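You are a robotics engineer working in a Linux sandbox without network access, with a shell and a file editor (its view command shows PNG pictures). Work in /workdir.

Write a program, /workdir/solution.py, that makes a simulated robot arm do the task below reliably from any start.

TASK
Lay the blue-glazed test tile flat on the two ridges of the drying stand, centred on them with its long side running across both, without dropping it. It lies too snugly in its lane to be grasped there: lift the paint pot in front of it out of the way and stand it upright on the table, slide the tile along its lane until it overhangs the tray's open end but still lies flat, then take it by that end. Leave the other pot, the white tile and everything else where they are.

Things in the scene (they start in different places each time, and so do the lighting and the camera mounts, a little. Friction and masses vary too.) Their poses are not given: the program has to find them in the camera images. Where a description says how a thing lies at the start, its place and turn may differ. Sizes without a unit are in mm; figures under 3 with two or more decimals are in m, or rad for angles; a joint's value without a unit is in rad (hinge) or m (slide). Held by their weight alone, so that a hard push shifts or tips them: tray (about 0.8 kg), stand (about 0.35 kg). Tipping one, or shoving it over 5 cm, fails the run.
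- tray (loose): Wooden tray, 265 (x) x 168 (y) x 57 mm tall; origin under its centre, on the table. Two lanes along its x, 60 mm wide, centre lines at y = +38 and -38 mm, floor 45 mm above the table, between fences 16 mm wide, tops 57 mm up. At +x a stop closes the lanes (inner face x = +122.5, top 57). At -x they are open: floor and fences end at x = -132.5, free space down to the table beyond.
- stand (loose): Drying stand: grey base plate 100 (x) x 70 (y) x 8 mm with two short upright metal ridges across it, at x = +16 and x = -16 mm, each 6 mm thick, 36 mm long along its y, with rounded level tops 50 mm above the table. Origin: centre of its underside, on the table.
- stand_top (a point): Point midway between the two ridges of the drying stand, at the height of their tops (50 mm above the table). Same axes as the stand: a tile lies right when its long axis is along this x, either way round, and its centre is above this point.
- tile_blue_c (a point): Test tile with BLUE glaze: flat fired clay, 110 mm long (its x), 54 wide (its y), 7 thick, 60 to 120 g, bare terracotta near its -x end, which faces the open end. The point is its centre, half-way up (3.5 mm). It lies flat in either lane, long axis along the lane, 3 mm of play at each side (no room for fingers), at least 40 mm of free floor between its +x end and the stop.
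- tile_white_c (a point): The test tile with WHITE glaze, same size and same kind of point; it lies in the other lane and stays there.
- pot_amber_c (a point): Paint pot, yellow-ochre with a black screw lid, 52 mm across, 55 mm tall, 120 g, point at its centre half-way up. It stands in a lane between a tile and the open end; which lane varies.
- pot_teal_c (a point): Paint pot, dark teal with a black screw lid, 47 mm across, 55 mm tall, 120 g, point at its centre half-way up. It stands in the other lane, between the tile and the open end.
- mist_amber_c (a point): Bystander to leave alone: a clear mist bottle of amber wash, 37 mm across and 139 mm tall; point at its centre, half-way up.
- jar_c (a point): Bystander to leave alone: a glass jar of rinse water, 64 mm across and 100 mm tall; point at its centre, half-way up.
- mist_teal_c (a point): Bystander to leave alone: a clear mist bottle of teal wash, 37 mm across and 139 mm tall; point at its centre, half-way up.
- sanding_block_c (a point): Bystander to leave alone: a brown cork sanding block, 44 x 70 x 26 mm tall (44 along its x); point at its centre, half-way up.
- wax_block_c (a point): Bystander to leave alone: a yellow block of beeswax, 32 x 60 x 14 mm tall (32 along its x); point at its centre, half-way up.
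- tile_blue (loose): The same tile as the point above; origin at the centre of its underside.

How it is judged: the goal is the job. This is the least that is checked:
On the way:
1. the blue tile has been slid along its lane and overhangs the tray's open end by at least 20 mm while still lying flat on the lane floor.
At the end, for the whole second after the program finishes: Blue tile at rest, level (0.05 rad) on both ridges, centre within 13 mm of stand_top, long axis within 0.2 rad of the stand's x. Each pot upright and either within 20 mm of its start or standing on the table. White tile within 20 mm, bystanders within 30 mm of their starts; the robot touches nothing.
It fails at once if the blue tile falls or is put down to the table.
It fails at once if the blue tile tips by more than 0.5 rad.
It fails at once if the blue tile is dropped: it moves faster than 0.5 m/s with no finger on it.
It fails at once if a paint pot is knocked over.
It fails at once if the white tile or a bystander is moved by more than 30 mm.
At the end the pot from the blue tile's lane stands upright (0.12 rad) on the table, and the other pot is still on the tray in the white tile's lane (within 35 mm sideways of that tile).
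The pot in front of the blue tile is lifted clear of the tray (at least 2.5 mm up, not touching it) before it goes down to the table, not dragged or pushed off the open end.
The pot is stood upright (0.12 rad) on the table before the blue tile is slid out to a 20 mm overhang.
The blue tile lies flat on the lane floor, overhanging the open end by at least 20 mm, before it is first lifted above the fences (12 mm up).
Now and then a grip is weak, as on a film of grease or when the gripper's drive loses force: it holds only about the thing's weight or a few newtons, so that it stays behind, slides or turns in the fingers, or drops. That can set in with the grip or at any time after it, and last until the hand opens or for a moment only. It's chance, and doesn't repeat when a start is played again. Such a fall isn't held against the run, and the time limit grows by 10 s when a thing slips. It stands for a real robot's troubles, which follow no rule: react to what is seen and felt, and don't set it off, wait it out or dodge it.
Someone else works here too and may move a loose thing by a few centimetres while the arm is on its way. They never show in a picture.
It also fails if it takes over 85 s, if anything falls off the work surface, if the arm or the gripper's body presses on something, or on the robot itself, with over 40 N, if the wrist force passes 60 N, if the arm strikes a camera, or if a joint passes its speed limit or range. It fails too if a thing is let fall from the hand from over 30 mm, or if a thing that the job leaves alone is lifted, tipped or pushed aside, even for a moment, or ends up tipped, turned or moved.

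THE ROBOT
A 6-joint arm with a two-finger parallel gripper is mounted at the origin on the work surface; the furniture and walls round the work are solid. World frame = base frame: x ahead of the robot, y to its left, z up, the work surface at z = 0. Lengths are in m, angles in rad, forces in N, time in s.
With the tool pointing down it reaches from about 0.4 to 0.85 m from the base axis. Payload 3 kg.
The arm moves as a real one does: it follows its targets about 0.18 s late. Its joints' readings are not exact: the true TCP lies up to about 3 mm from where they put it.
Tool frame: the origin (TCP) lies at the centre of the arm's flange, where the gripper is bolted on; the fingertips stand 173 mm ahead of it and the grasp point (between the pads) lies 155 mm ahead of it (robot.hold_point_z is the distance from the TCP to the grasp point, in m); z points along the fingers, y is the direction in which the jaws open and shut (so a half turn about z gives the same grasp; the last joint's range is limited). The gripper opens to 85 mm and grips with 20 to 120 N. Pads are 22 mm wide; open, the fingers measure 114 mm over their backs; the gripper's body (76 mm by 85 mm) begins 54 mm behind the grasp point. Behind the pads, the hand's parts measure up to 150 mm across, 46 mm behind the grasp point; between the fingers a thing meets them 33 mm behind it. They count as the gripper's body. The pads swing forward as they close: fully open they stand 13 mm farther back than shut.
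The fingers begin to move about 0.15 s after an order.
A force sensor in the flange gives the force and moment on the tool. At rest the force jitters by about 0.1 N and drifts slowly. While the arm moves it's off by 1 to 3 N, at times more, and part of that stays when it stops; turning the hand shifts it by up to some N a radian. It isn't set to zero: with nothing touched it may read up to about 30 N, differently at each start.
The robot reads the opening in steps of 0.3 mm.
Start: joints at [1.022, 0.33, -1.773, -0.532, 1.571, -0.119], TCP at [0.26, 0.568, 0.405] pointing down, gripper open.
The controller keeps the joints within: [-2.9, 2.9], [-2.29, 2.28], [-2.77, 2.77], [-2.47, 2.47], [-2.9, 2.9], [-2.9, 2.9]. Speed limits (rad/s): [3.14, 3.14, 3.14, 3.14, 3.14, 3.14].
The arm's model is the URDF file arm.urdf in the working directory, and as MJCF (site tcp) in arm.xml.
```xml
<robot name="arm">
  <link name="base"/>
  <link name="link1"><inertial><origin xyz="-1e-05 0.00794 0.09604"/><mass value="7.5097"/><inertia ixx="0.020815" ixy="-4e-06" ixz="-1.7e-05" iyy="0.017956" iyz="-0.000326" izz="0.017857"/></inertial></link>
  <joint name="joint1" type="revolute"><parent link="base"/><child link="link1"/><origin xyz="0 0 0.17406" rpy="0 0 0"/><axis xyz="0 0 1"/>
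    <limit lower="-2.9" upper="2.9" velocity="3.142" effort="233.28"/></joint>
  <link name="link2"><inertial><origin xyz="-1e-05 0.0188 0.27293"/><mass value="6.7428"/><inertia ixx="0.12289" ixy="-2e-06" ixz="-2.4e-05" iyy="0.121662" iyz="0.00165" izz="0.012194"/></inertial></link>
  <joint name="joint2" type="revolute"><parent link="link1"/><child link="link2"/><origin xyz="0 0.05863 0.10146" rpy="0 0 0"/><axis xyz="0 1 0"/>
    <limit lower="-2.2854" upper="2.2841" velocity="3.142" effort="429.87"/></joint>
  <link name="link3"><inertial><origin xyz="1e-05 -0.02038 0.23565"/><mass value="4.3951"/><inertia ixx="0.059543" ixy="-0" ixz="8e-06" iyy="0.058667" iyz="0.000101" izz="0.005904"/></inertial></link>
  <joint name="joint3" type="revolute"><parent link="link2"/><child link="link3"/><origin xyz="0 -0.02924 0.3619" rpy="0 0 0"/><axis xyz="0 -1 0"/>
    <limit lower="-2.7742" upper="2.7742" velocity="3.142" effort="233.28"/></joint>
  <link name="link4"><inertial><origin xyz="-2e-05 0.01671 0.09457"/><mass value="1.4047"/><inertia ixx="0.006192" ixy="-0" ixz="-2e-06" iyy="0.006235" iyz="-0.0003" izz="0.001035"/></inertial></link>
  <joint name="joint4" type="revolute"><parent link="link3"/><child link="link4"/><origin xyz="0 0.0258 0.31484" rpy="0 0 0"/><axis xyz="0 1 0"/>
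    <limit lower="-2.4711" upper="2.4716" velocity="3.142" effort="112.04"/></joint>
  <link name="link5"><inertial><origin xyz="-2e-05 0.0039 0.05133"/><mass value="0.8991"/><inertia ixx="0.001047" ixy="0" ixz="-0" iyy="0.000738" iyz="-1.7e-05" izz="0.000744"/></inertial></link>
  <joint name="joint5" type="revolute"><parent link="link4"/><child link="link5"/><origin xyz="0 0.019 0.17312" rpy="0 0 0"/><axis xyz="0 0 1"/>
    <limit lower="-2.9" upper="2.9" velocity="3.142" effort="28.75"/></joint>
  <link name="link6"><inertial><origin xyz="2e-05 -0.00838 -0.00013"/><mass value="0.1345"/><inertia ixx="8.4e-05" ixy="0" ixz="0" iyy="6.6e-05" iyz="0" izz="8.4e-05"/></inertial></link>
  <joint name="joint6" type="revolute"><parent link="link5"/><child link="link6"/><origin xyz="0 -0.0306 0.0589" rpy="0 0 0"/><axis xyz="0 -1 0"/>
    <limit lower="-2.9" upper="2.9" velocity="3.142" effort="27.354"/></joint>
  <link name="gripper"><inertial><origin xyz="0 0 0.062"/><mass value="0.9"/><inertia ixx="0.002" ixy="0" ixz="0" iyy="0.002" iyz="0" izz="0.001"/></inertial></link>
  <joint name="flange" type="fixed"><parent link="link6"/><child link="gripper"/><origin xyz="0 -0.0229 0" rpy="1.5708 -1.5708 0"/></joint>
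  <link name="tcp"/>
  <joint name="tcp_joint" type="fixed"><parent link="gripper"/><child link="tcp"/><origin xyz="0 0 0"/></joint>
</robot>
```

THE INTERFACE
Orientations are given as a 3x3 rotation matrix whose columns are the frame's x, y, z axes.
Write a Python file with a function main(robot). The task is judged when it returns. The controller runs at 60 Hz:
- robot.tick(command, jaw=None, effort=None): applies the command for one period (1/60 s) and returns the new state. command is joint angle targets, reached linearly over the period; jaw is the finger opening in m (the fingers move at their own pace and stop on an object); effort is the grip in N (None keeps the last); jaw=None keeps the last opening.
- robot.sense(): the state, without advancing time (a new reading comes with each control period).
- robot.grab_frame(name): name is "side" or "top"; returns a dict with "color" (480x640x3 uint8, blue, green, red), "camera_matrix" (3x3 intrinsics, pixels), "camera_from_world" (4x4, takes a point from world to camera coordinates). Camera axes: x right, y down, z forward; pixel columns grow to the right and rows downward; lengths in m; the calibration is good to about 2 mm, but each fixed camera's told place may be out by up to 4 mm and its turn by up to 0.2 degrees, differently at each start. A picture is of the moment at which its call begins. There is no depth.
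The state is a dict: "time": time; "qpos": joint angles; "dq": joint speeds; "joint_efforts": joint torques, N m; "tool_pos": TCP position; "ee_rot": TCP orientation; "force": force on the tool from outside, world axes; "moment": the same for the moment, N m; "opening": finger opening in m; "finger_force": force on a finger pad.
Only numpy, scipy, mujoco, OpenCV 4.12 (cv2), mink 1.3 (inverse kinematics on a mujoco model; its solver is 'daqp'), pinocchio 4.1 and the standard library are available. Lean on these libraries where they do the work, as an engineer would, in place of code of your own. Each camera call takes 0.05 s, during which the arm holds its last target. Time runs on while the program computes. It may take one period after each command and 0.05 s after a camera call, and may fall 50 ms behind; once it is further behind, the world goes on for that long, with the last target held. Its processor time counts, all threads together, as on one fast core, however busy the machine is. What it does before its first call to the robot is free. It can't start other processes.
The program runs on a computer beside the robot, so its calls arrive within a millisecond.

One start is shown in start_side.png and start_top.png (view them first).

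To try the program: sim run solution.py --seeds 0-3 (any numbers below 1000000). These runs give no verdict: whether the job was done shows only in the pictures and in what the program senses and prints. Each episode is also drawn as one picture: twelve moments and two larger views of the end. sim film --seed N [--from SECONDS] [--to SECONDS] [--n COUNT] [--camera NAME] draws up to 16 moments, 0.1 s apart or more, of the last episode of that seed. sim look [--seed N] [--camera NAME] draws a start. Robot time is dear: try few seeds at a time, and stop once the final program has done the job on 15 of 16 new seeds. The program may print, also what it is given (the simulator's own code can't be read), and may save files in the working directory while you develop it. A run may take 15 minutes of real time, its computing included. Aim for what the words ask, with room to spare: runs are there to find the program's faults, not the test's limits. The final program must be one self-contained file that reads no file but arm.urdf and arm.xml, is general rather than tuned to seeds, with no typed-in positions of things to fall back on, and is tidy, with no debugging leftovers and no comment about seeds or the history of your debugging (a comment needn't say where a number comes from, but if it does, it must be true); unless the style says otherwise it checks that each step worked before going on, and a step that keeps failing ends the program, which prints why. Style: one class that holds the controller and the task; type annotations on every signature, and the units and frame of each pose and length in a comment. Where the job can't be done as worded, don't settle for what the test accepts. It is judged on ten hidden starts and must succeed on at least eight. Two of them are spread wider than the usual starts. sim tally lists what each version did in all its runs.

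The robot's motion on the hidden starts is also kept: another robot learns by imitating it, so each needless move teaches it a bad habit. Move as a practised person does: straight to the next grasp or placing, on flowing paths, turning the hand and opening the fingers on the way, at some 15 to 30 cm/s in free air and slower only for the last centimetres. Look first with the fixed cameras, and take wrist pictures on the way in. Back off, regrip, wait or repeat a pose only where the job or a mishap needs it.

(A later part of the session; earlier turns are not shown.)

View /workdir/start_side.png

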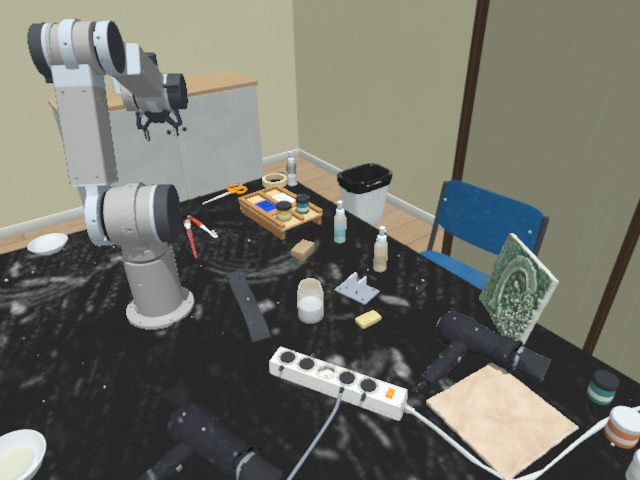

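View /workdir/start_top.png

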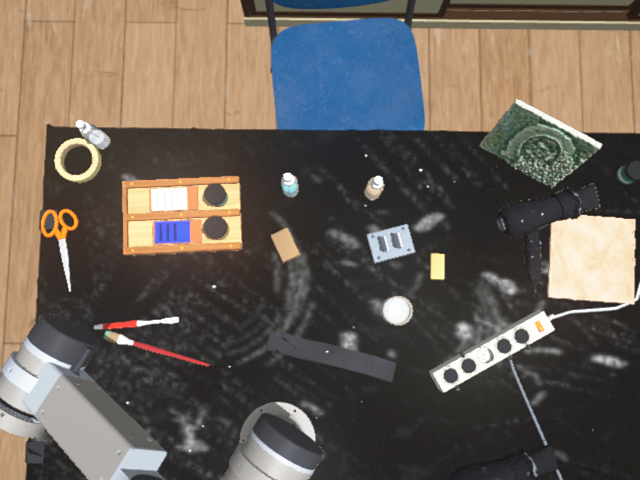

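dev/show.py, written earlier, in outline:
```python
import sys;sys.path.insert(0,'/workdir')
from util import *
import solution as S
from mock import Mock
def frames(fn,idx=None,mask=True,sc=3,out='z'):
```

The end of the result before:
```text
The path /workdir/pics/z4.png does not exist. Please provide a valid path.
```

```bash
cd /workdir; PYTHONPATH=dev python -c "
from show import *
frames(89979,range(2,14));plot(89979);frames(61612,range(2,14),out='z3');plot(61612,out='z4')"
```

View /workdir/pics/z.png

View /workdir/pics/z2.png

View /workdir/pics/z3.png

View /workdir/pics/z4.png

```text
Traceback (most recent call last):
  File "<string>", line 2, in <module>
    from show import *
  File "/workdir/dev/show.py", line 2, in <module>
    from util import *
  File "/workdir/dev/util.py", line 1, in <module>
    import pickle,cv2,numpy as np
ModuleNotFoundError: No module named 'cv2'
```

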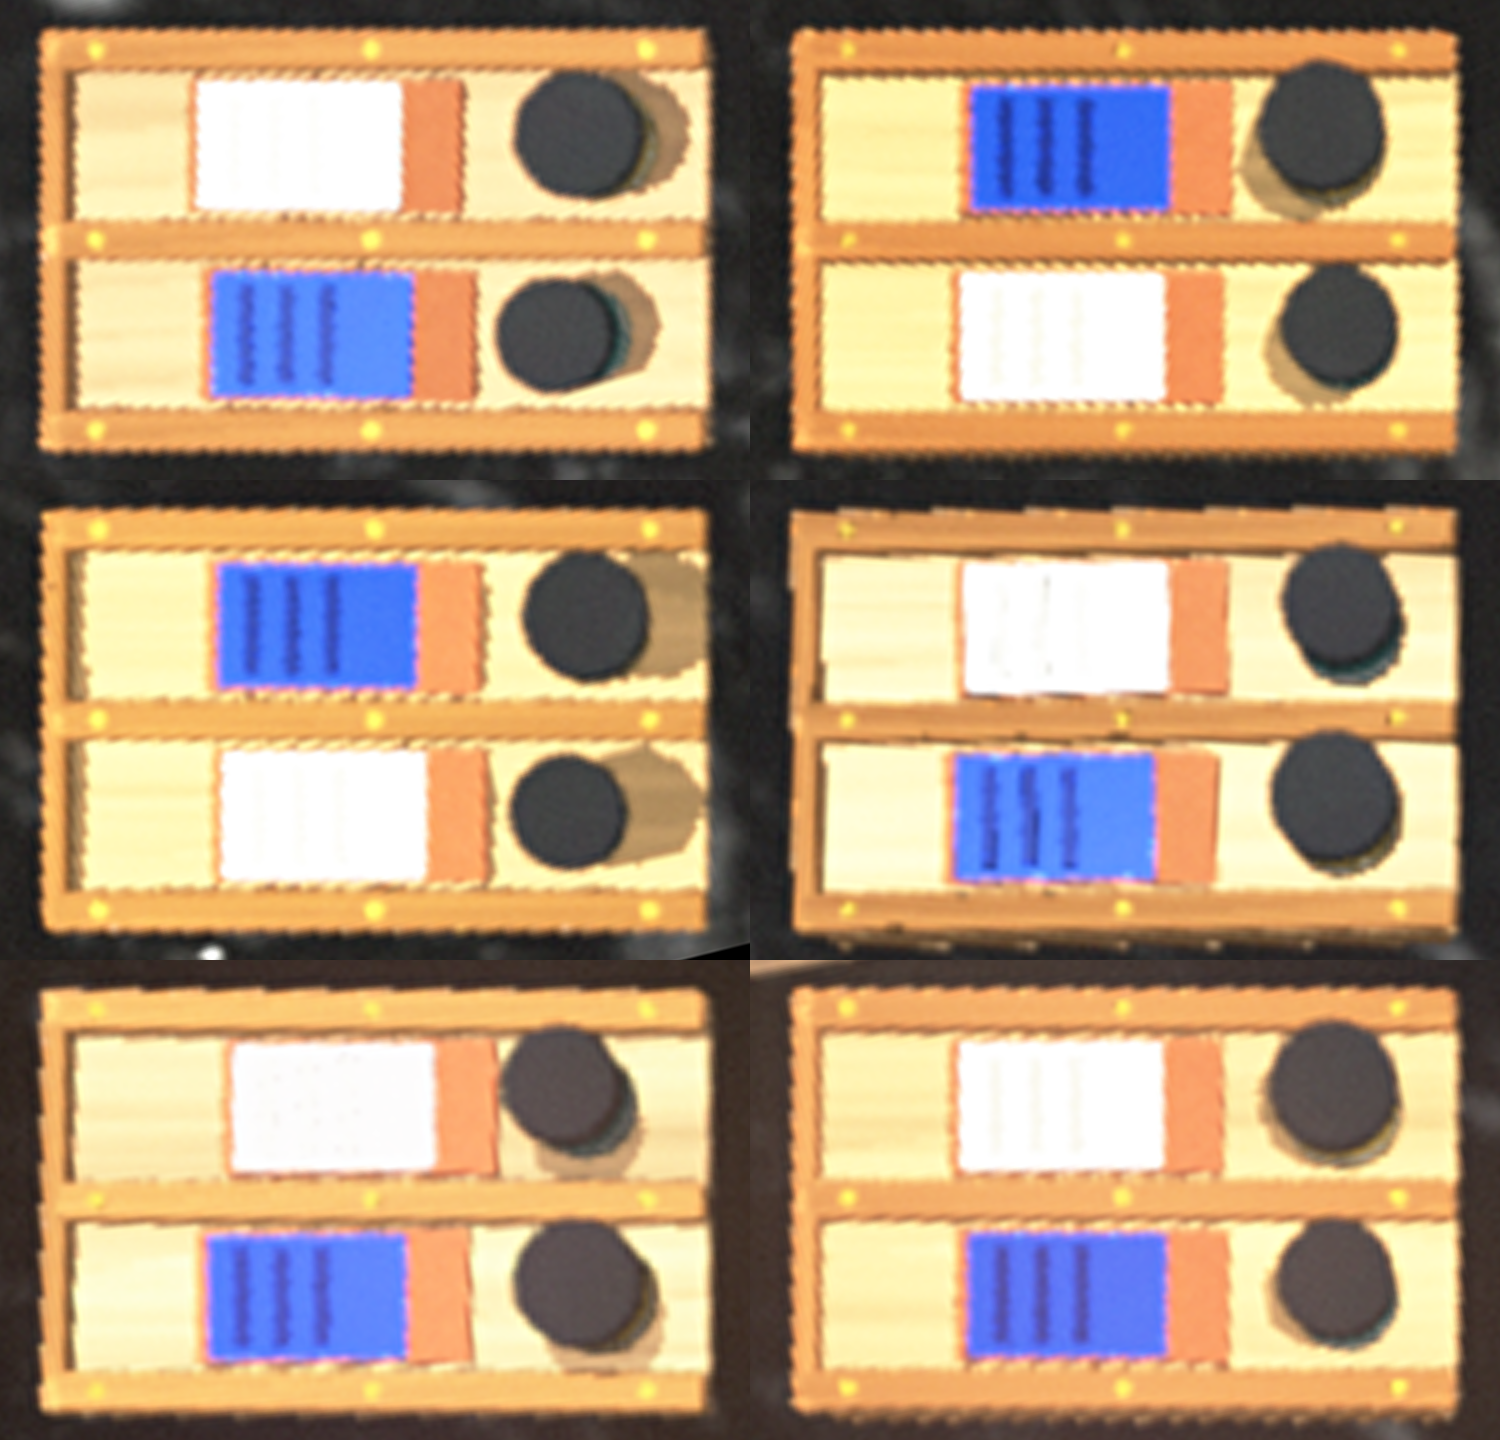

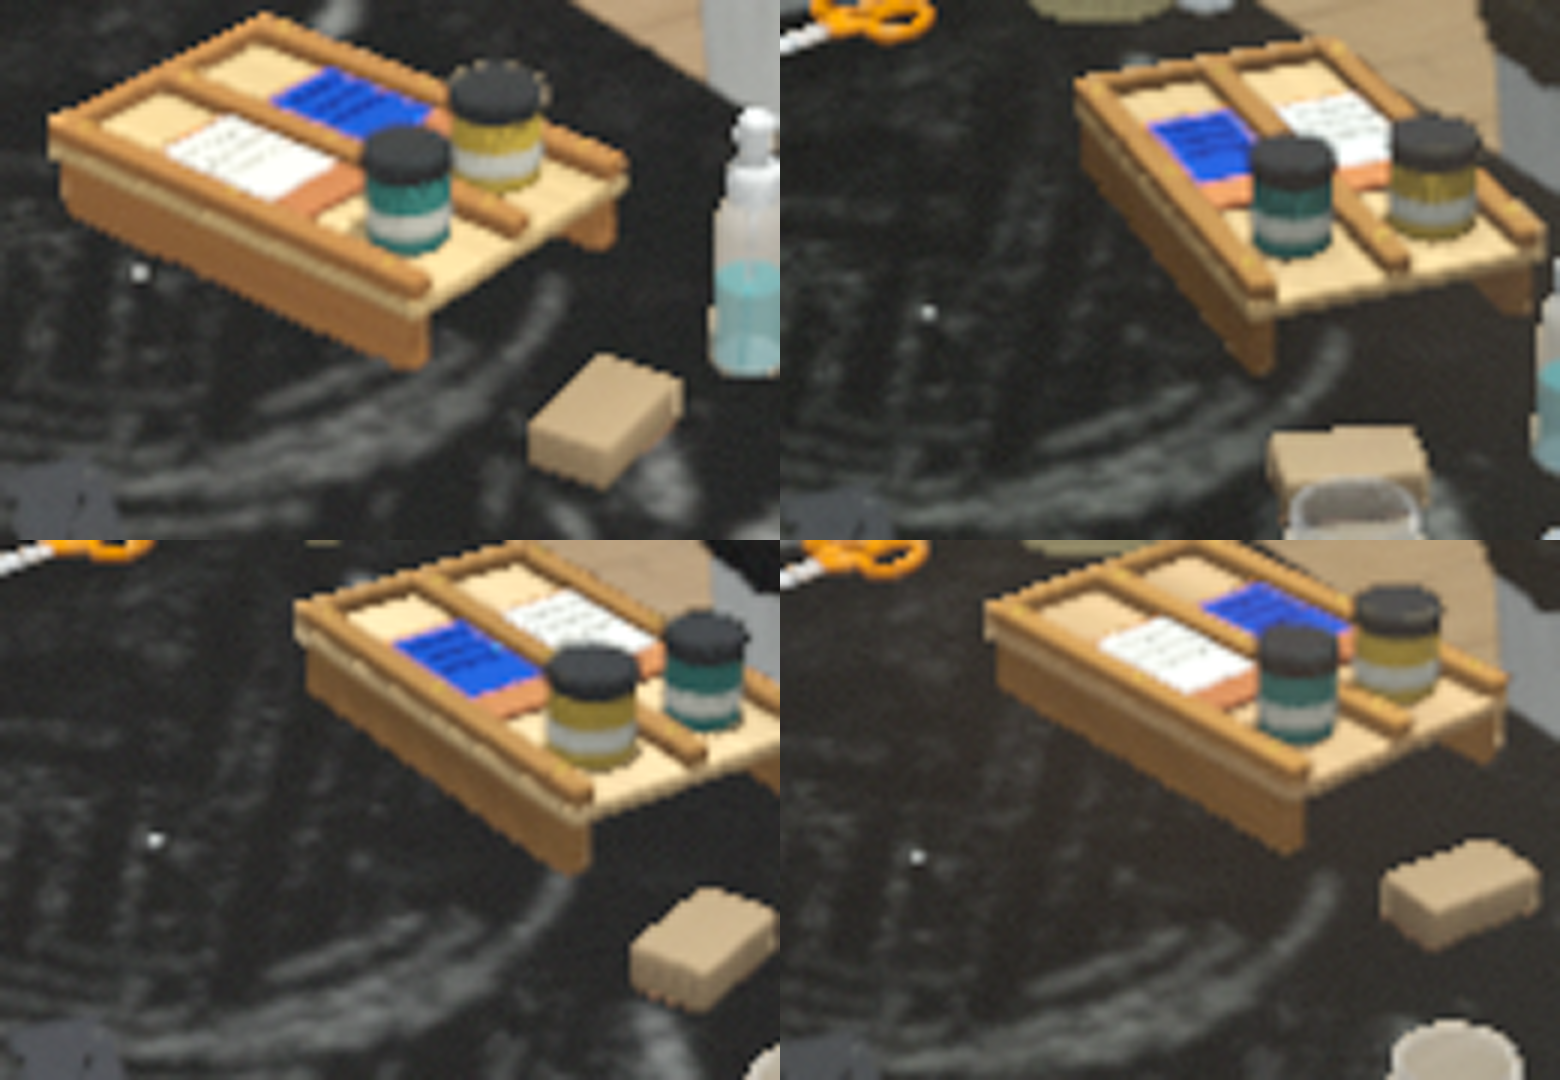

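```text
The path /workdir/pics/z3.png does not exist. Please provide a valid path.
```

```text
The path /workdir/pics/z4.png does not exist. Please provide a valid path.
```

```bash
cd /workdir; cat > dev/s <<'E'
#!/bin/bash
cd /workdir; python -c "
import sys;sys.path.insert(0,'dev')
from show import *
np.set_printoptions(precision=3,suppress=True,linewidth=200)
$1"
E
chmod +x dev/s; dev/s "frames(89979,range(2,14));plot(89979);frames(61612,range(2,14),out='z3');plot(61612,out='z4')"; ls pics
```

```text
film_14_0.png
film_14_1.png
look_1.png
m_top.png
z.png
z2.png
z3.png
z4.png
```

View /workdir/pics/z.png

View /workdir/pics/z2.png

View /workdir/pics/z3.png

View /workdir/pics/z4.png

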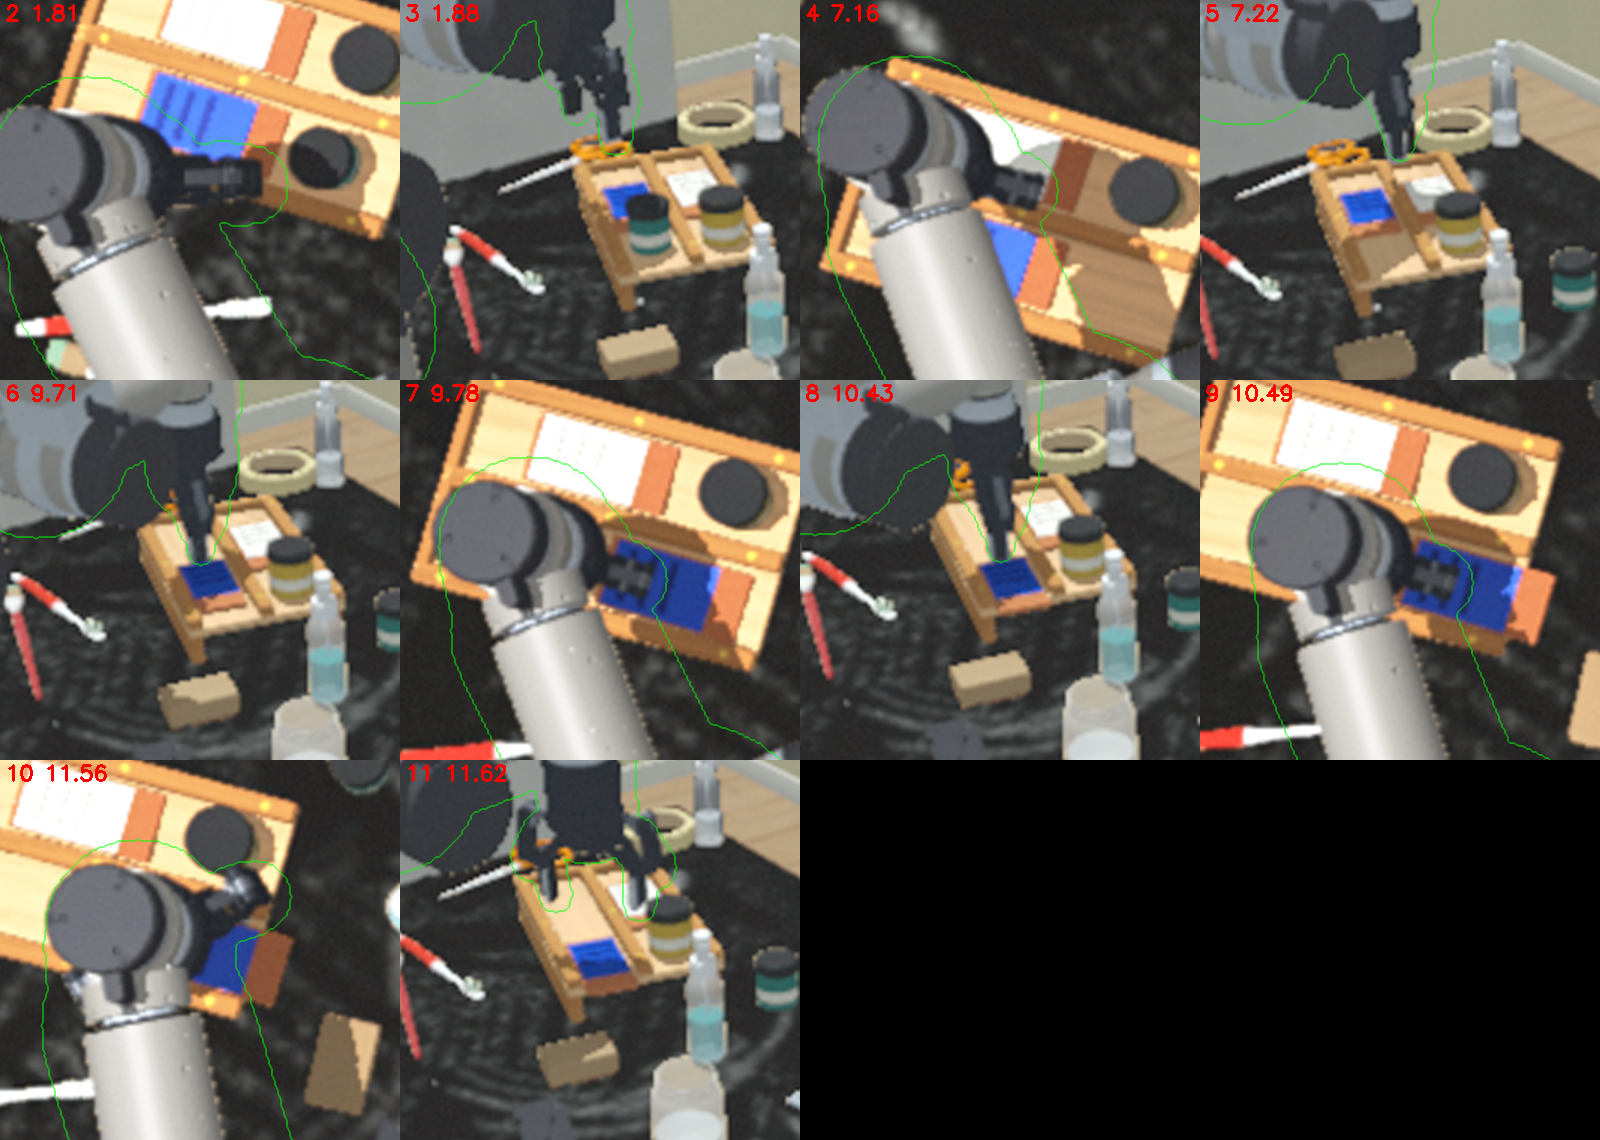

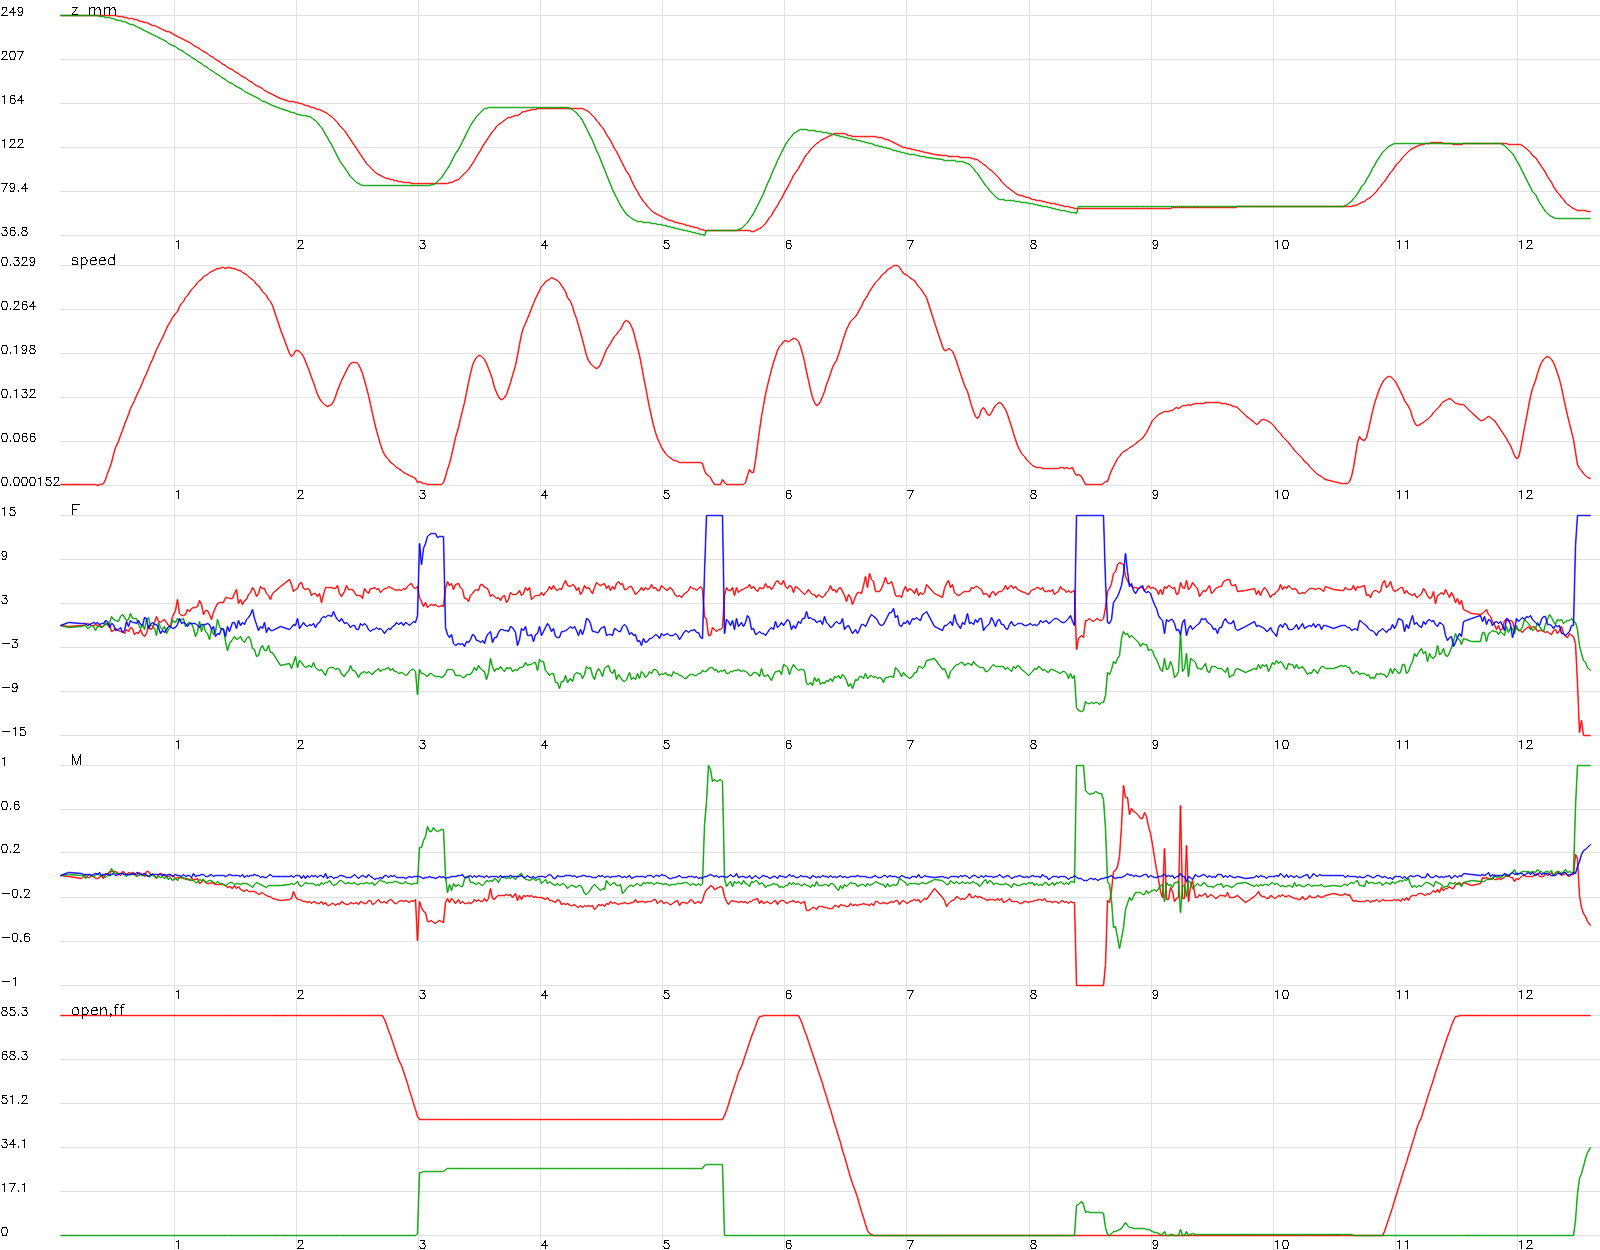

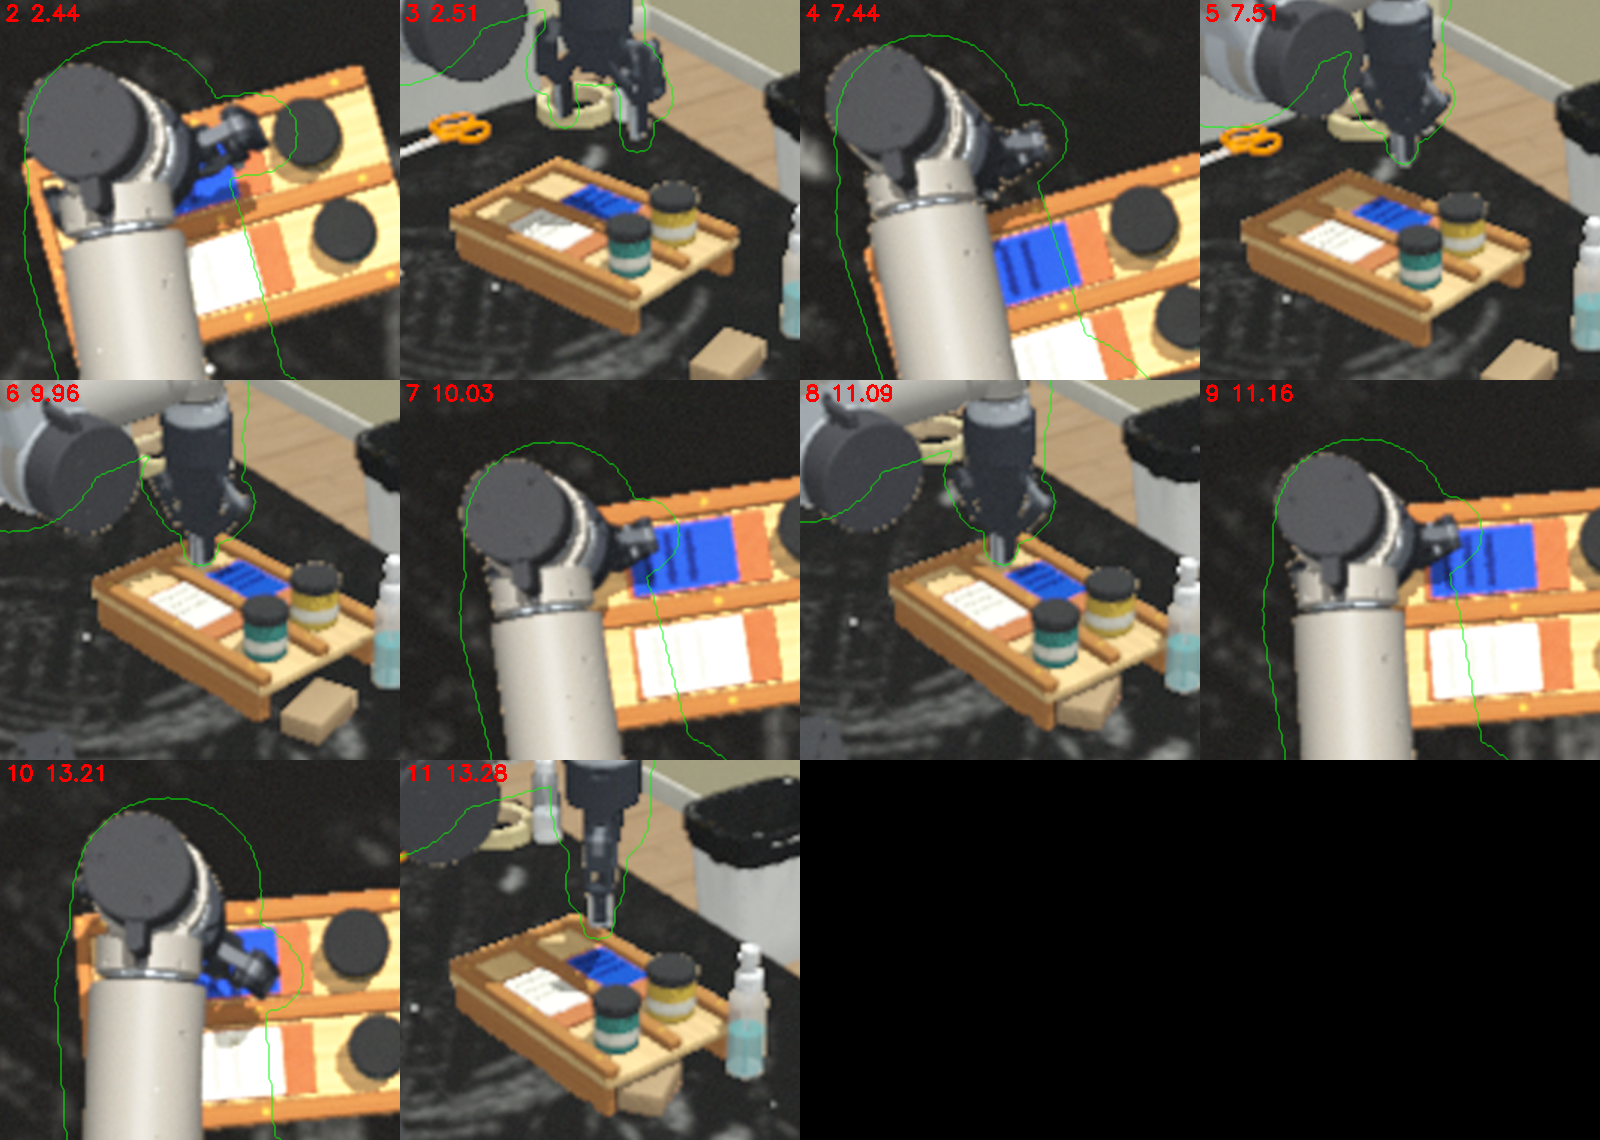

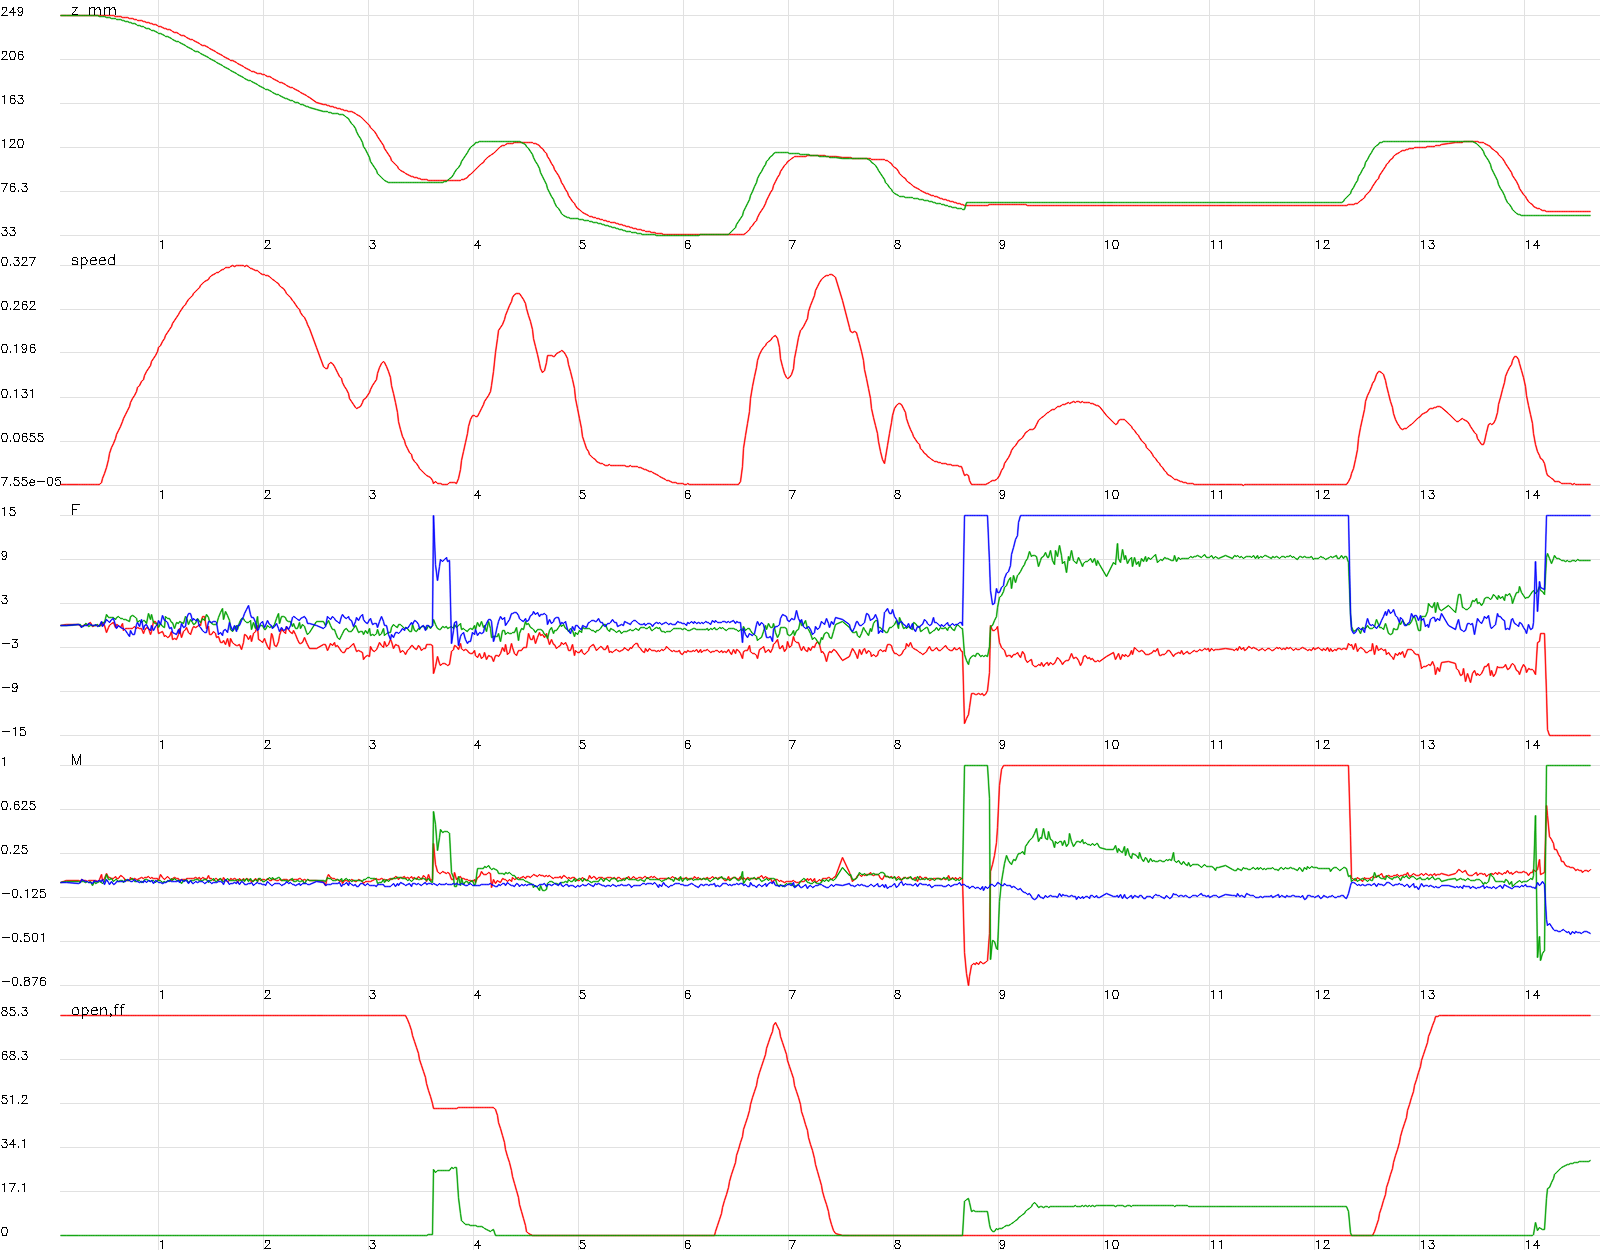

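```bash
cd /workdir; dev/s "
for fn,a,b in((89979,8.1,10.6),(61612,8.5,9.6)):
  L=pickle.load(open(f'data/run_{fn}.pkl','rb'))['L']
  for k,s in enumerate(L):
    if a<s['time']<b and (s['time']<a+.55 or k%5==0):
      h=s['tool_pos']+s['ee_rot'][:,2]*.1547
      print('%.2f'%s['time'],(h*1e3).round(2),(s['tgt'][:3]*1e3).round(2),(s['force']-L[0]['force']).round(1),((s['cmd']-s['qpos'])*1e3).round(1))
L=pickle.load(open(f'data/run_89979.pkl','rb'))['L']
t=np.array([s['time'] for s in L]);q=np.array([s['qpos'] for s in L]);c=np.array([s['cmd'] for s in L])
tt=np.arange(t[0],8,1/60);
from scipy.optimize import least_squares
from scipy.signal import lsim
for j in range(6):
  if j==4: continue
  idx=np.searchsorted(t,tt+1e-6)-1
  u=c[idx,j]-c[0,j];y=np.interp(tt,t,q[:,j])-c[0,j]
  def f(p): return lsim(([1],[p[0]*p[1],p[0]+p[1],1]),np.interp(tt-p[2],tt,u),tt-tt[0])[1]-y
  r=least_squares(f,[.1,.04,.03]);print(j,r.x,np.std(r.fun)*1e3,abs(r.fun).max()*1e3)
"
```

```text
8.11 [432.69 346.69  69.34] [432.41 346.86  64.8 ] [ 5.1 -6.2  0.4] [  0.5  14.6  -1.  -16.3   0.    0.5]
8.12 [432.7  346.74  68.93] [432.41 346.86  64.37] [ 4.5 -6.1  0.5] [  0.5  14.5  -0.9 -16.1  -0.    0.4]
8.14 [432.72 346.78  68.53] [432.41 346.86  63.94] [ 4.5 -6.3  0.6] [  0.4  14.5  -0.9 -15.9  -0.    0.4]
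8.16 [432.73 346.81  68.11] [432.41 346.86  63.5 ] [ 4.6 -6.4  0.3] [  0.4  14.5  -0.9 -15.7  -0.    0.4]
8.18 [432.73 346.84  67.71] [432.41 346.86  63.06] [ 4.6 -6.   0.4] [  0.3  14.5  -0.9 -15.6  -0.    0.3]
8.19 [432.74 346.87  67.3 ] [432.41 346.86  62.63] [ 4.9 -6.1  0.6] [  0.3  14.5  -0.9 -15.5  -0.    0.3]
8.21 [432.75 346.89  66.88] [432.41 346.86  62.2 ] [ 4.2 -6.2  0.9] [  0.3  14.5  -0.9 -15.4   0.    0.3]
8.22 [432.77 346.92  66.47] [432.41 346.86  61.77] [ 4.5 -6.4  0.9] [  0.2  14.5  -0.9 -15.2   0.    0.3]
8.24 [432.75 346.93  66.04] [432.41 346.86  61.35] [ 4.5 -6.5  0.8] [  0.2  14.4  -0.8 -15.1   0.    0.3]
8.26 [432.77 346.95  65.63] [432.41 346.86  60.93] [ 5.2 -6.6  0.5] [  0.2  14.4  -0.8 -15.   -0.    0.2]
8.28 [432.74 346.96  65.18] [432.41 346.86  60.53] [ 4.9 -6.3  0.4] [  0.2  14.3  -0.8 -14.8  -0.    0.2]
8.29 [432.74 346.98  64.77] [432.41 346.86  60.13] [ 4.9 -6.4  0.3] [  0.1  14.2  -0.7 -14.6  -0.    0.2]
8.31 [432.74 346.99  64.34] [432.41 346.86  59.75] [ 4.4 -6.5  0.6] [  0.1  14.   -0.7 -14.4  -0.    0.2]
8.32 [432.74 346.99  63.91] [432.41 346.86  59.38] [ 4.7 -7.4  0.9] [  0.1  13.8  -0.7 -14.2  -0.    0.2]
8.34 [432.75 347.    63.5 ] [432.41 346.86  59.02] [ 4.4 -6.7  1.3] [  0.1  13.6  -0.7 -13.9  -0.    0.1]
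8.36 [432.74 347.    63.06] [432.41 346.86  58.68] [ 4.6 -7.2  0.5] [  0.1  13.3  -0.6 -13.6  -0.    0.1]
8.38 [432.72 347.01  62.64] [432.41 346.86  58.35] [ 4.7 -6.8 -0.1] [  0.1  13.   -0.6 -13.2  -0.    0.1]
8.39 [432.85 347.1   62.45] [432.41 346.86  58.04] [ -3.3 -11.2  23.3] [  0.   12.9  -0.6 -12.4   0.    0.1]
8.41 [433.07 347.23  62.44] [432.4  346.83  64.45] [ -1.8 -11.7  24.4] [-0.  -8.4 -1.1  9.6  0.   0.1]
8.43 [433.27 347.36  62.43] [432.37 346.75  64.45] [ -1.5 -11.8  26.6] [-0.1 -9.4 -1.4 11.5  0.  -0. ]
8.44 [433.43 347.43  62.46] [432.33 346.61  64.45] [ -1.7 -11.6  24.2] [ -0.3 -10.   -1.8  12.6   0.1  -0.3]
8.46 [433.46 347.45  62.49] [432.27 346.41  64.45] [  0.7 -10.5  17.8] [ -0.5 -10.3  -2.4  12.5   0.   -0.5]
8.47 [433.45 347.47  62.49] [432.19 346.16  64.45] [  0.7 -10.7  18.4] [ -0.9 -10.5  -3.1  12.    0.1  -0.8]
8.49 [433.46 347.46  62.49] [432.1  345.85  64.45] [  0.8 -10.7  17.8] [ -1.3 -10.8  -4.   11.4   0.1  -1.2]
8.51 [433.47 347.44  62.48] [431.99 345.48  64.45] [  0.6 -10.5  17.8] [ -1.7 -11.2  -5.1  10.7   0.1  -1.7]
8.53 [433.45 347.44  62.47] [431.87 345.07  64.45] [  0.4 -10.7  18. ] [ -2.2 -11.6  -6.3   9.9   0.1  -2.2]
8.54 [433.46 347.45  62.49] [431.72 344.59  64.45] [  0.8 -10.6  18.1] [ -2.9 -12.1  -7.7   8.9   0.1  -2.8]
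8.56 [433.46 347.44  62.48] [431.56 344.06  64.45] [  0.8 -10.5  18.2] [ -3.5 -12.6  -9.2   7.9   0.1  -3.5]
8.57 [433.45 347.45  62.47] [431.39 343.48  64.45] [  0.6 -10.8  18. ] [ -4.3 -13.2 -10.9   6.8   0.1  -4.3]
8.59 [433.46 347.45  62.49] [431.19 342.84  64.45] [  0.6 -10.6  18. ] [ -5.1 -13.7 -12.8   5.5   0.1  -5.1]
8.61 [433.44 347.45  62.49] [430.99 342.16  64.45] [  0.9 -10.5  16.7] [ -6.  -14.4 -14.8   4.1   0.1  -6. ]
8.62 [433.46 347.45  62.56] [430.76 341.41  64.45] [ 2.4 -9.6  5.9] [ -7.  -14.9 -16.9   2.6   0.1  -6.9]
8.64 [433.47 347.47  62.65] [430.52 340.62  64.45] [ 4.6 -6.5  0.3] [ -8.  -15.5 -19.2   1.   -0.   -8. ]
8.66 [433.34 347.41  62.67] [430.27 339.77  64.45] [ 4.9 -6.7  0.2] [ -9.1 -16.  -21.3  -0.7  -0.   -9.1]
8.74 [431.15 346.08  62.56] [428.76 334.8   64.45] [ 8.5 -4.1  4.6] [-15.6 -16.8 -28.9 -10.3  -0.  -15.6]
8.82 [428.57 342.84  62.55] [426.91 328.66  64.45] [ 5.5 -1.7  5.3] [-21.1 -16.2 -35.3 -20.8  -0.1 -18.1]
8.91 [426.78 338.1   62.59] [424.74 321.47  64.45] [ 5.3 -2.9  5.1] [-25.1 -17.4 -41.4 -26.2  -0.1 -21.9]
8.99 [424.95 331.93  62.61] [422.29 313.38  64.45] [ 5.  -3.4  4.3] [-28.2 -18.5 -46.7 -30.7  -0.1 -24.6]
9.07 [422.96 323.75  62.61] [419.62 304.54  64.45] [ 4.8 -6.1  0.9] [-29.3 -18.4 -49.7 -34.5  -0.  -26.3]
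9.16 [421.  314.8  62.9] [416.77 295.13  64.45] [ 5.3 -5.   0.7] [-30.1 -17.8 -52.1 -37.4  -0.  -28.2]
9.24 [418.94 305.53  63.42] [413.81 285.33  64.45] [ 5.9 -1.2 -1.3] [-30.9 -16.8 -54.  -39.3  -0.2 -30. ]
9.32 [416.53 295.91  63.72] [410.79 275.34  64.45] [ 5.1 -4.6 -0.1] [-32.1 -15.8 -55.2 -40.8  -0.  -31.9]
9.41 [413.74 286.16  63.76] [407.77 265.35  64.45] [ 4.3 -6.   0.8] [-33.3 -14.9 -55.4 -41.9  -0.  -33.4]
9.49 [410.82 276.3   63.78] [404.81 255.56  64.45] [ 4.3 -5.7 -0.1] [-34.1 -13.8 -54.5 -42.1  -0.  -34.4]
9.57 [407.87 266.45  63.79] [401.97 246.16  64.45] [ 5.2 -5.9 -0.3] [-34.4 -12.5 -52.6 -41.6  -0.  -34.7]
9.66 [404.96 256.78  63.82] [399.31 237.34  64.45] [ 5.5 -6.9  0.2] [-33.9 -10.9 -49.7 -40.2  -0.  -34.2]
9.84 [399.44 237.86  64.15] [394.31 220.79  64.45] [ 5.  -6.   0.4] [-31.3  -7.2 -42.5 -35.8  -0.  -31.5]
9.93 [397.22 230.28  64.24] [392.53 214.9   64.45] [ 5.1 -5.6 -0.5] [-28.7  -5.7 -37.9 -32.6  -0.  -28.8]
10.01 [394.98 222.78  64.31] [391.11 210.21  64.45] [ 4.2 -5.5 -1.1] [-23.9  -4.1 -30.7 -26.8   0.  -24. ]
10.09 [393.09 216.52  64.35] [390.08 206.8   64.45] [ 5.3 -5.8  0.2] [-18.7  -2.8 -23.6 -20.9  -0.  -18.9]
10.18 [391.62 211.61  64.39] [389.45 204.74  64.45] [ 5.  -5.9 -0.3] [-13.4  -1.8 -16.7 -14.9  -0.  -13.6]
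10.26 [390.53 208.09  64.42] [389.25 204.07  64.45] [ 4.3 -6.1 -0.5] [-7.9 -1.  -9.7 -8.8 -0.  -8.1]
10.34 [389.87 205.93  64.43] [389.25 204.07  64.45] [ 4.9 -6.2 -0.3] [-3.6 -0.5 -4.6 -4.1 -0.  -3.8]
10.43 [389.52 204.87  64.44] [389.25 204.07  64.45] [ 5.3 -5.9 -0. ] [-1.6 -0.2 -2.  -1.8 -0.  -1.7]
8.51 [467.56 235.33  67.18] [466.91 235.13  61.77] [-3.2 -0.7  0.4] [  0.   17.1  -0.7 -15.8   0.   -0. ]
8.53 [467.51 235.32  66.68] [466.91 235.13  61.35] [-3.4 -0.4 -0. ] [  0.   17.   -0.6 -15.7   0.    0. ]
8.54 [467.45 235.32  66.16] [466.91 235.13  60.93] [-3.5 -0.2 -0.1] [ -0.   16.8  -0.5 -15.6  -0.    0. ]
8.56 [467.41 235.28  65.67] [466.91 235.13  60.53] [-3.5 -0.6  0.2] [  0.   16.6  -0.4 -15.5  -0.   -0. ]
8.57 [467.38 235.28  65.18] [466.91 235.13  60.13] [-3.1 -0.7 -0. ] [ -0.   16.4  -0.4 -15.4  -0.   -0. ]
8.59 [467.32 235.28  64.69] [466.91 235.13  59.75] [-3.3 -0.3  0.1] [ -0.   16.2  -0.3 -15.2  -0.   -0. ]
8.61 [467.29 235.24  64.21] [466.91 235.13  59.38] [-3.3  0.   0.1] [  0.   15.9  -0.2 -15.    0.    0. ]
8.62 [467.25 235.25  63.73] [466.91 235.13  59.02] [-3.  -0.3  0.3] [ -0.   15.6  -0.2 -14.7  -0.   -0. ]
8.64 [467.22 235.24  63.27] [466.91 235.13  58.68] [-3.7 -0.5  0.3] [ -0.   15.3  -0.1 -14.5  -0.   -0. ]
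8.66 [467.2  235.24  62.81] [466.91 235.13  58.35] [-3.7 -0.5 -0. ] [ -0.   14.9  -0.1 -14.1  -0.   -0. ]
8.68 [467.27 235.25  62.49] [466.91 235.13  58.04] [-13.4  -4.   24.6] [ -0.   14.6  -0.1 -13.5  -0.    0. ]
8.69 [467.51 235.32  62.45] [466.92 235.1   64.49] [-12.8  -4.8  27.4] [-0.1 -9.3 -0.6 11.   0.  -0.1]
8.71 [467.77 235.39  62.46] [466.94 235.01  64.49] [-12.3  -5.4  28.3] [ -0.2 -10.3  -0.7  13.3   0.1  -0.2]
8.72 [467.94 235.45  62.5 ] [466.98 234.87  64.49] [-11.2  -4.7  24.8] [ -0.5 -11.   -0.7  14.8   0.1  -0.5]
8.74 [467.97 235.47  62.51] [467.04 234.66  64.49] [-9.4 -4.3 18.5] [ -0.9 -11.1  -0.9  15.    0.1  -0.9]
8.76 [467.97 235.46  62.51] [467.11 234.4   64.49] [-9.4 -4.1 19.1] [ -1.4 -11.1  -1.   14.9   0.1  -1.4]
8.78 [467.97 235.46  62.51] [467.2  234.09  64.49] [-9.5 -4.2 18.4] [ -2.1 -11.2  -1.2  14.8   0.1  -2.1]
8.79 [467.97 235.47  62.5 ] [467.3  233.71  64.49] [-9.4 -3.9 18.7] [ -2.8 -11.3  -1.5  14.6   0.1  -2.9]
8.81 [467.97 235.47  62.51] [467.42 233.28  64.49] [-9.3 -3.9 18.7] [ -3.7 -11.4  -1.8  14.4   0.   -3.7]
8.82 [467.97 235.46  62.51] [467.56 232.79  64.49] [-9.5 -4.2 18.8] [ -4.7 -11.5  -2.1  14.1   0.1  -4.7]
8.84 [467.97 235.47  62.51] [467.71 232.25  64.49] [-9.4 -4.1 18.8] [ -5.8 -11.6  -2.5  13.9   0.1  -5.8]
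8.86 [467.97 235.47  62.51] [467.87 231.65  64.49] [-9.6 -4.2 18.5] [ -7.  -11.7  -2.8  13.6   0.1  -7. ]
8.88 [467.96 235.46  62.51] [468.06 231.    64.49] [-9.4 -4.2 18.8] [ -8.3 -11.8  -3.3  13.3   0.1  -8.3]
8.89 [467.96 235.46  62.51] [468.25 230.29  64.49] [-9.  -4.3 17.7] [ -9.7 -11.9  -3.7  13.    0.1  -9.7]
8.91 [467.95 235.47  62.58] [468.46 229.53  64.49] [-6.4 -2.9  8.5] [-11.2 -11.8  -4.1  12.6   0.  -11.2]
8.93 [467.88 235.43  62.6 ] [468.69 228.72  64.49] [-0.1 -0.2  4.7] [-12.8 -11.8  -4.4  12.2   0.  -12.9]
8.94 [467.78 235.42  62.61] [468.93 227.85  64.49] [-0.8 -0.   2.8] [-14.6 -11.8  -4.7  11.8   0.  -14.6]
8.96 [467.68 235.38  62.63] [469.18 226.93  64.49] [-0.7  0.6  3. ] [-16.4 -11.7  -5.   11.3  -0.  -16.5]
8.97 [467.55 235.35  62.61] [469.45 225.96  64.49] [-0.5  1.1  4.9] [-18.4 -11.7  -5.4  10.6  -0.  -18.4]
8.99 [467.42 235.3   62.61] [469.74 224.94  64.49] [-0.3  2.4  4.4] [-20.4 -11.5  -5.7   9.8  -0.1 -20.5]
9.01 [467.34 235.13  62.6 ] [470.03 223.87  64.49] [-2.3  3.7  4.4] [-22.3 -11.4  -6.    9.2  -0.2 -22.4]
9.03 [467.31 234.83  62.59] [470.34 222.75  64.49] [-3.   4.   5.1] [-24.  -11.4  -6.3   8.6  -0.2 -23.6]
9.04 [467.31 234.44  62.59] [470.66 221.58  64.49] [-3.4  4.5  5.4] [-25.6 -11.3  -6.5   8.2  -0.2 -24.4]
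9.07 [467.44 233.4   62.59] [471.35 219.11  64.49] [-4.3  5.4  7. ] [-28.6 -11.2  -7.    7.1  -0.3 -26.1]
9.16 [468.35 229.45  62.57] [473.27 212.16  64.49] [-4.   5.9 11.7] [-34.8 -10.8  -8.3   4.5  -0.3 -31.4]
9.24 [469.79 224.04  62.53] [475.47 204.24  64.49] [-4.   8.2 17. ] [-40.  -10.4  -9.5   1.8  -0.4 -36.2]
9.32 [471.58 217.58  62.49] [477.89 195.52  64.49] [-5.5  9.4 24.1] [-44.4  -9.8 -10.3  -0.8  -0.9 -40.4]
9.41 [473.7  210.21  62.5 ] [480.48 186.15  64.49] [-5.1  9.3 21.4] [-48.1  -9.4 -10.2  -1.5  -2.  -43.8]
9.49 [476.14 201.74  62.5 ] [483.19 176.35  64.49] [-5.2 10.2 21.2] [-50.8  -9.2  -9.5  -1.   -2.  -46.5]
9.57 [478.79 192.62  62.49] [485.97 166.32  64.49] [-4.7 10.9 23.1] [-52.6  -8.9  -8.5  -0.4  -2.  -48.4]
0 [0.109 0.    0.065] 1.4220364618719161 6.784895656320122
1 [0.118 0.    0.061] 2.738534922425148 8.005464742156965
2 [0.082 0.082 0.013] 2.94276610081092 8.07323235864188
3 [0.115 0.027 0.034] 3.903589467789424 8.993396787335573
5 [0.116 0.    0.059] 2.16041941592912 6.256414124233556
scipy/optimize/_lsq/trf.py:527: RuntimeWarning: overflow encountered in dot
  cost_new = 0.5 * np.dot(f_new, f_new)
scipy/signal/_ltisys.py:1970: RuntimeWarning: overflow encountered in matmul
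  xout[i] = xout[i-1] @ Ad + U[i-1] @ Bd0 + U[i] @ Bd1
scipy/signal/_ltisys.py:1972: RuntimeWarning: overflow encountered in matmul
  yout = squeeze(xout @ C.T) + squeeze(U @ D.T)
scipy/signal/_ltisys.py:1972: RuntimeWarning: invalid value encountered in matmul
  yout = squeeze(xout @ C.T) + squeeze(U @ D.T)
scipy/linalg/_matfuncs.py:389: RuntimeWarning: overflow encountered in matmul
  eAw = eAw @ eAw
scipy/linalg/_matfuncs.py:389: RuntimeWarning: invalid value encountered in matmul
  eAw = eAw @ eAw
scipy/signal/_ltisys.py:1970: RuntimeWarning: invalid value encountered in matmul
  xout[i] = xout[i-1] @ Ad + U[i-1] @ Bd0 + U[i] @ Bd1
scipy/signal/_ltisys.py:1968: RuntimeWarning: invalid value encountered in subtract
  Bd0 = expMT[n_states:n_states + n_inputs, :n_states] - Bd1
```

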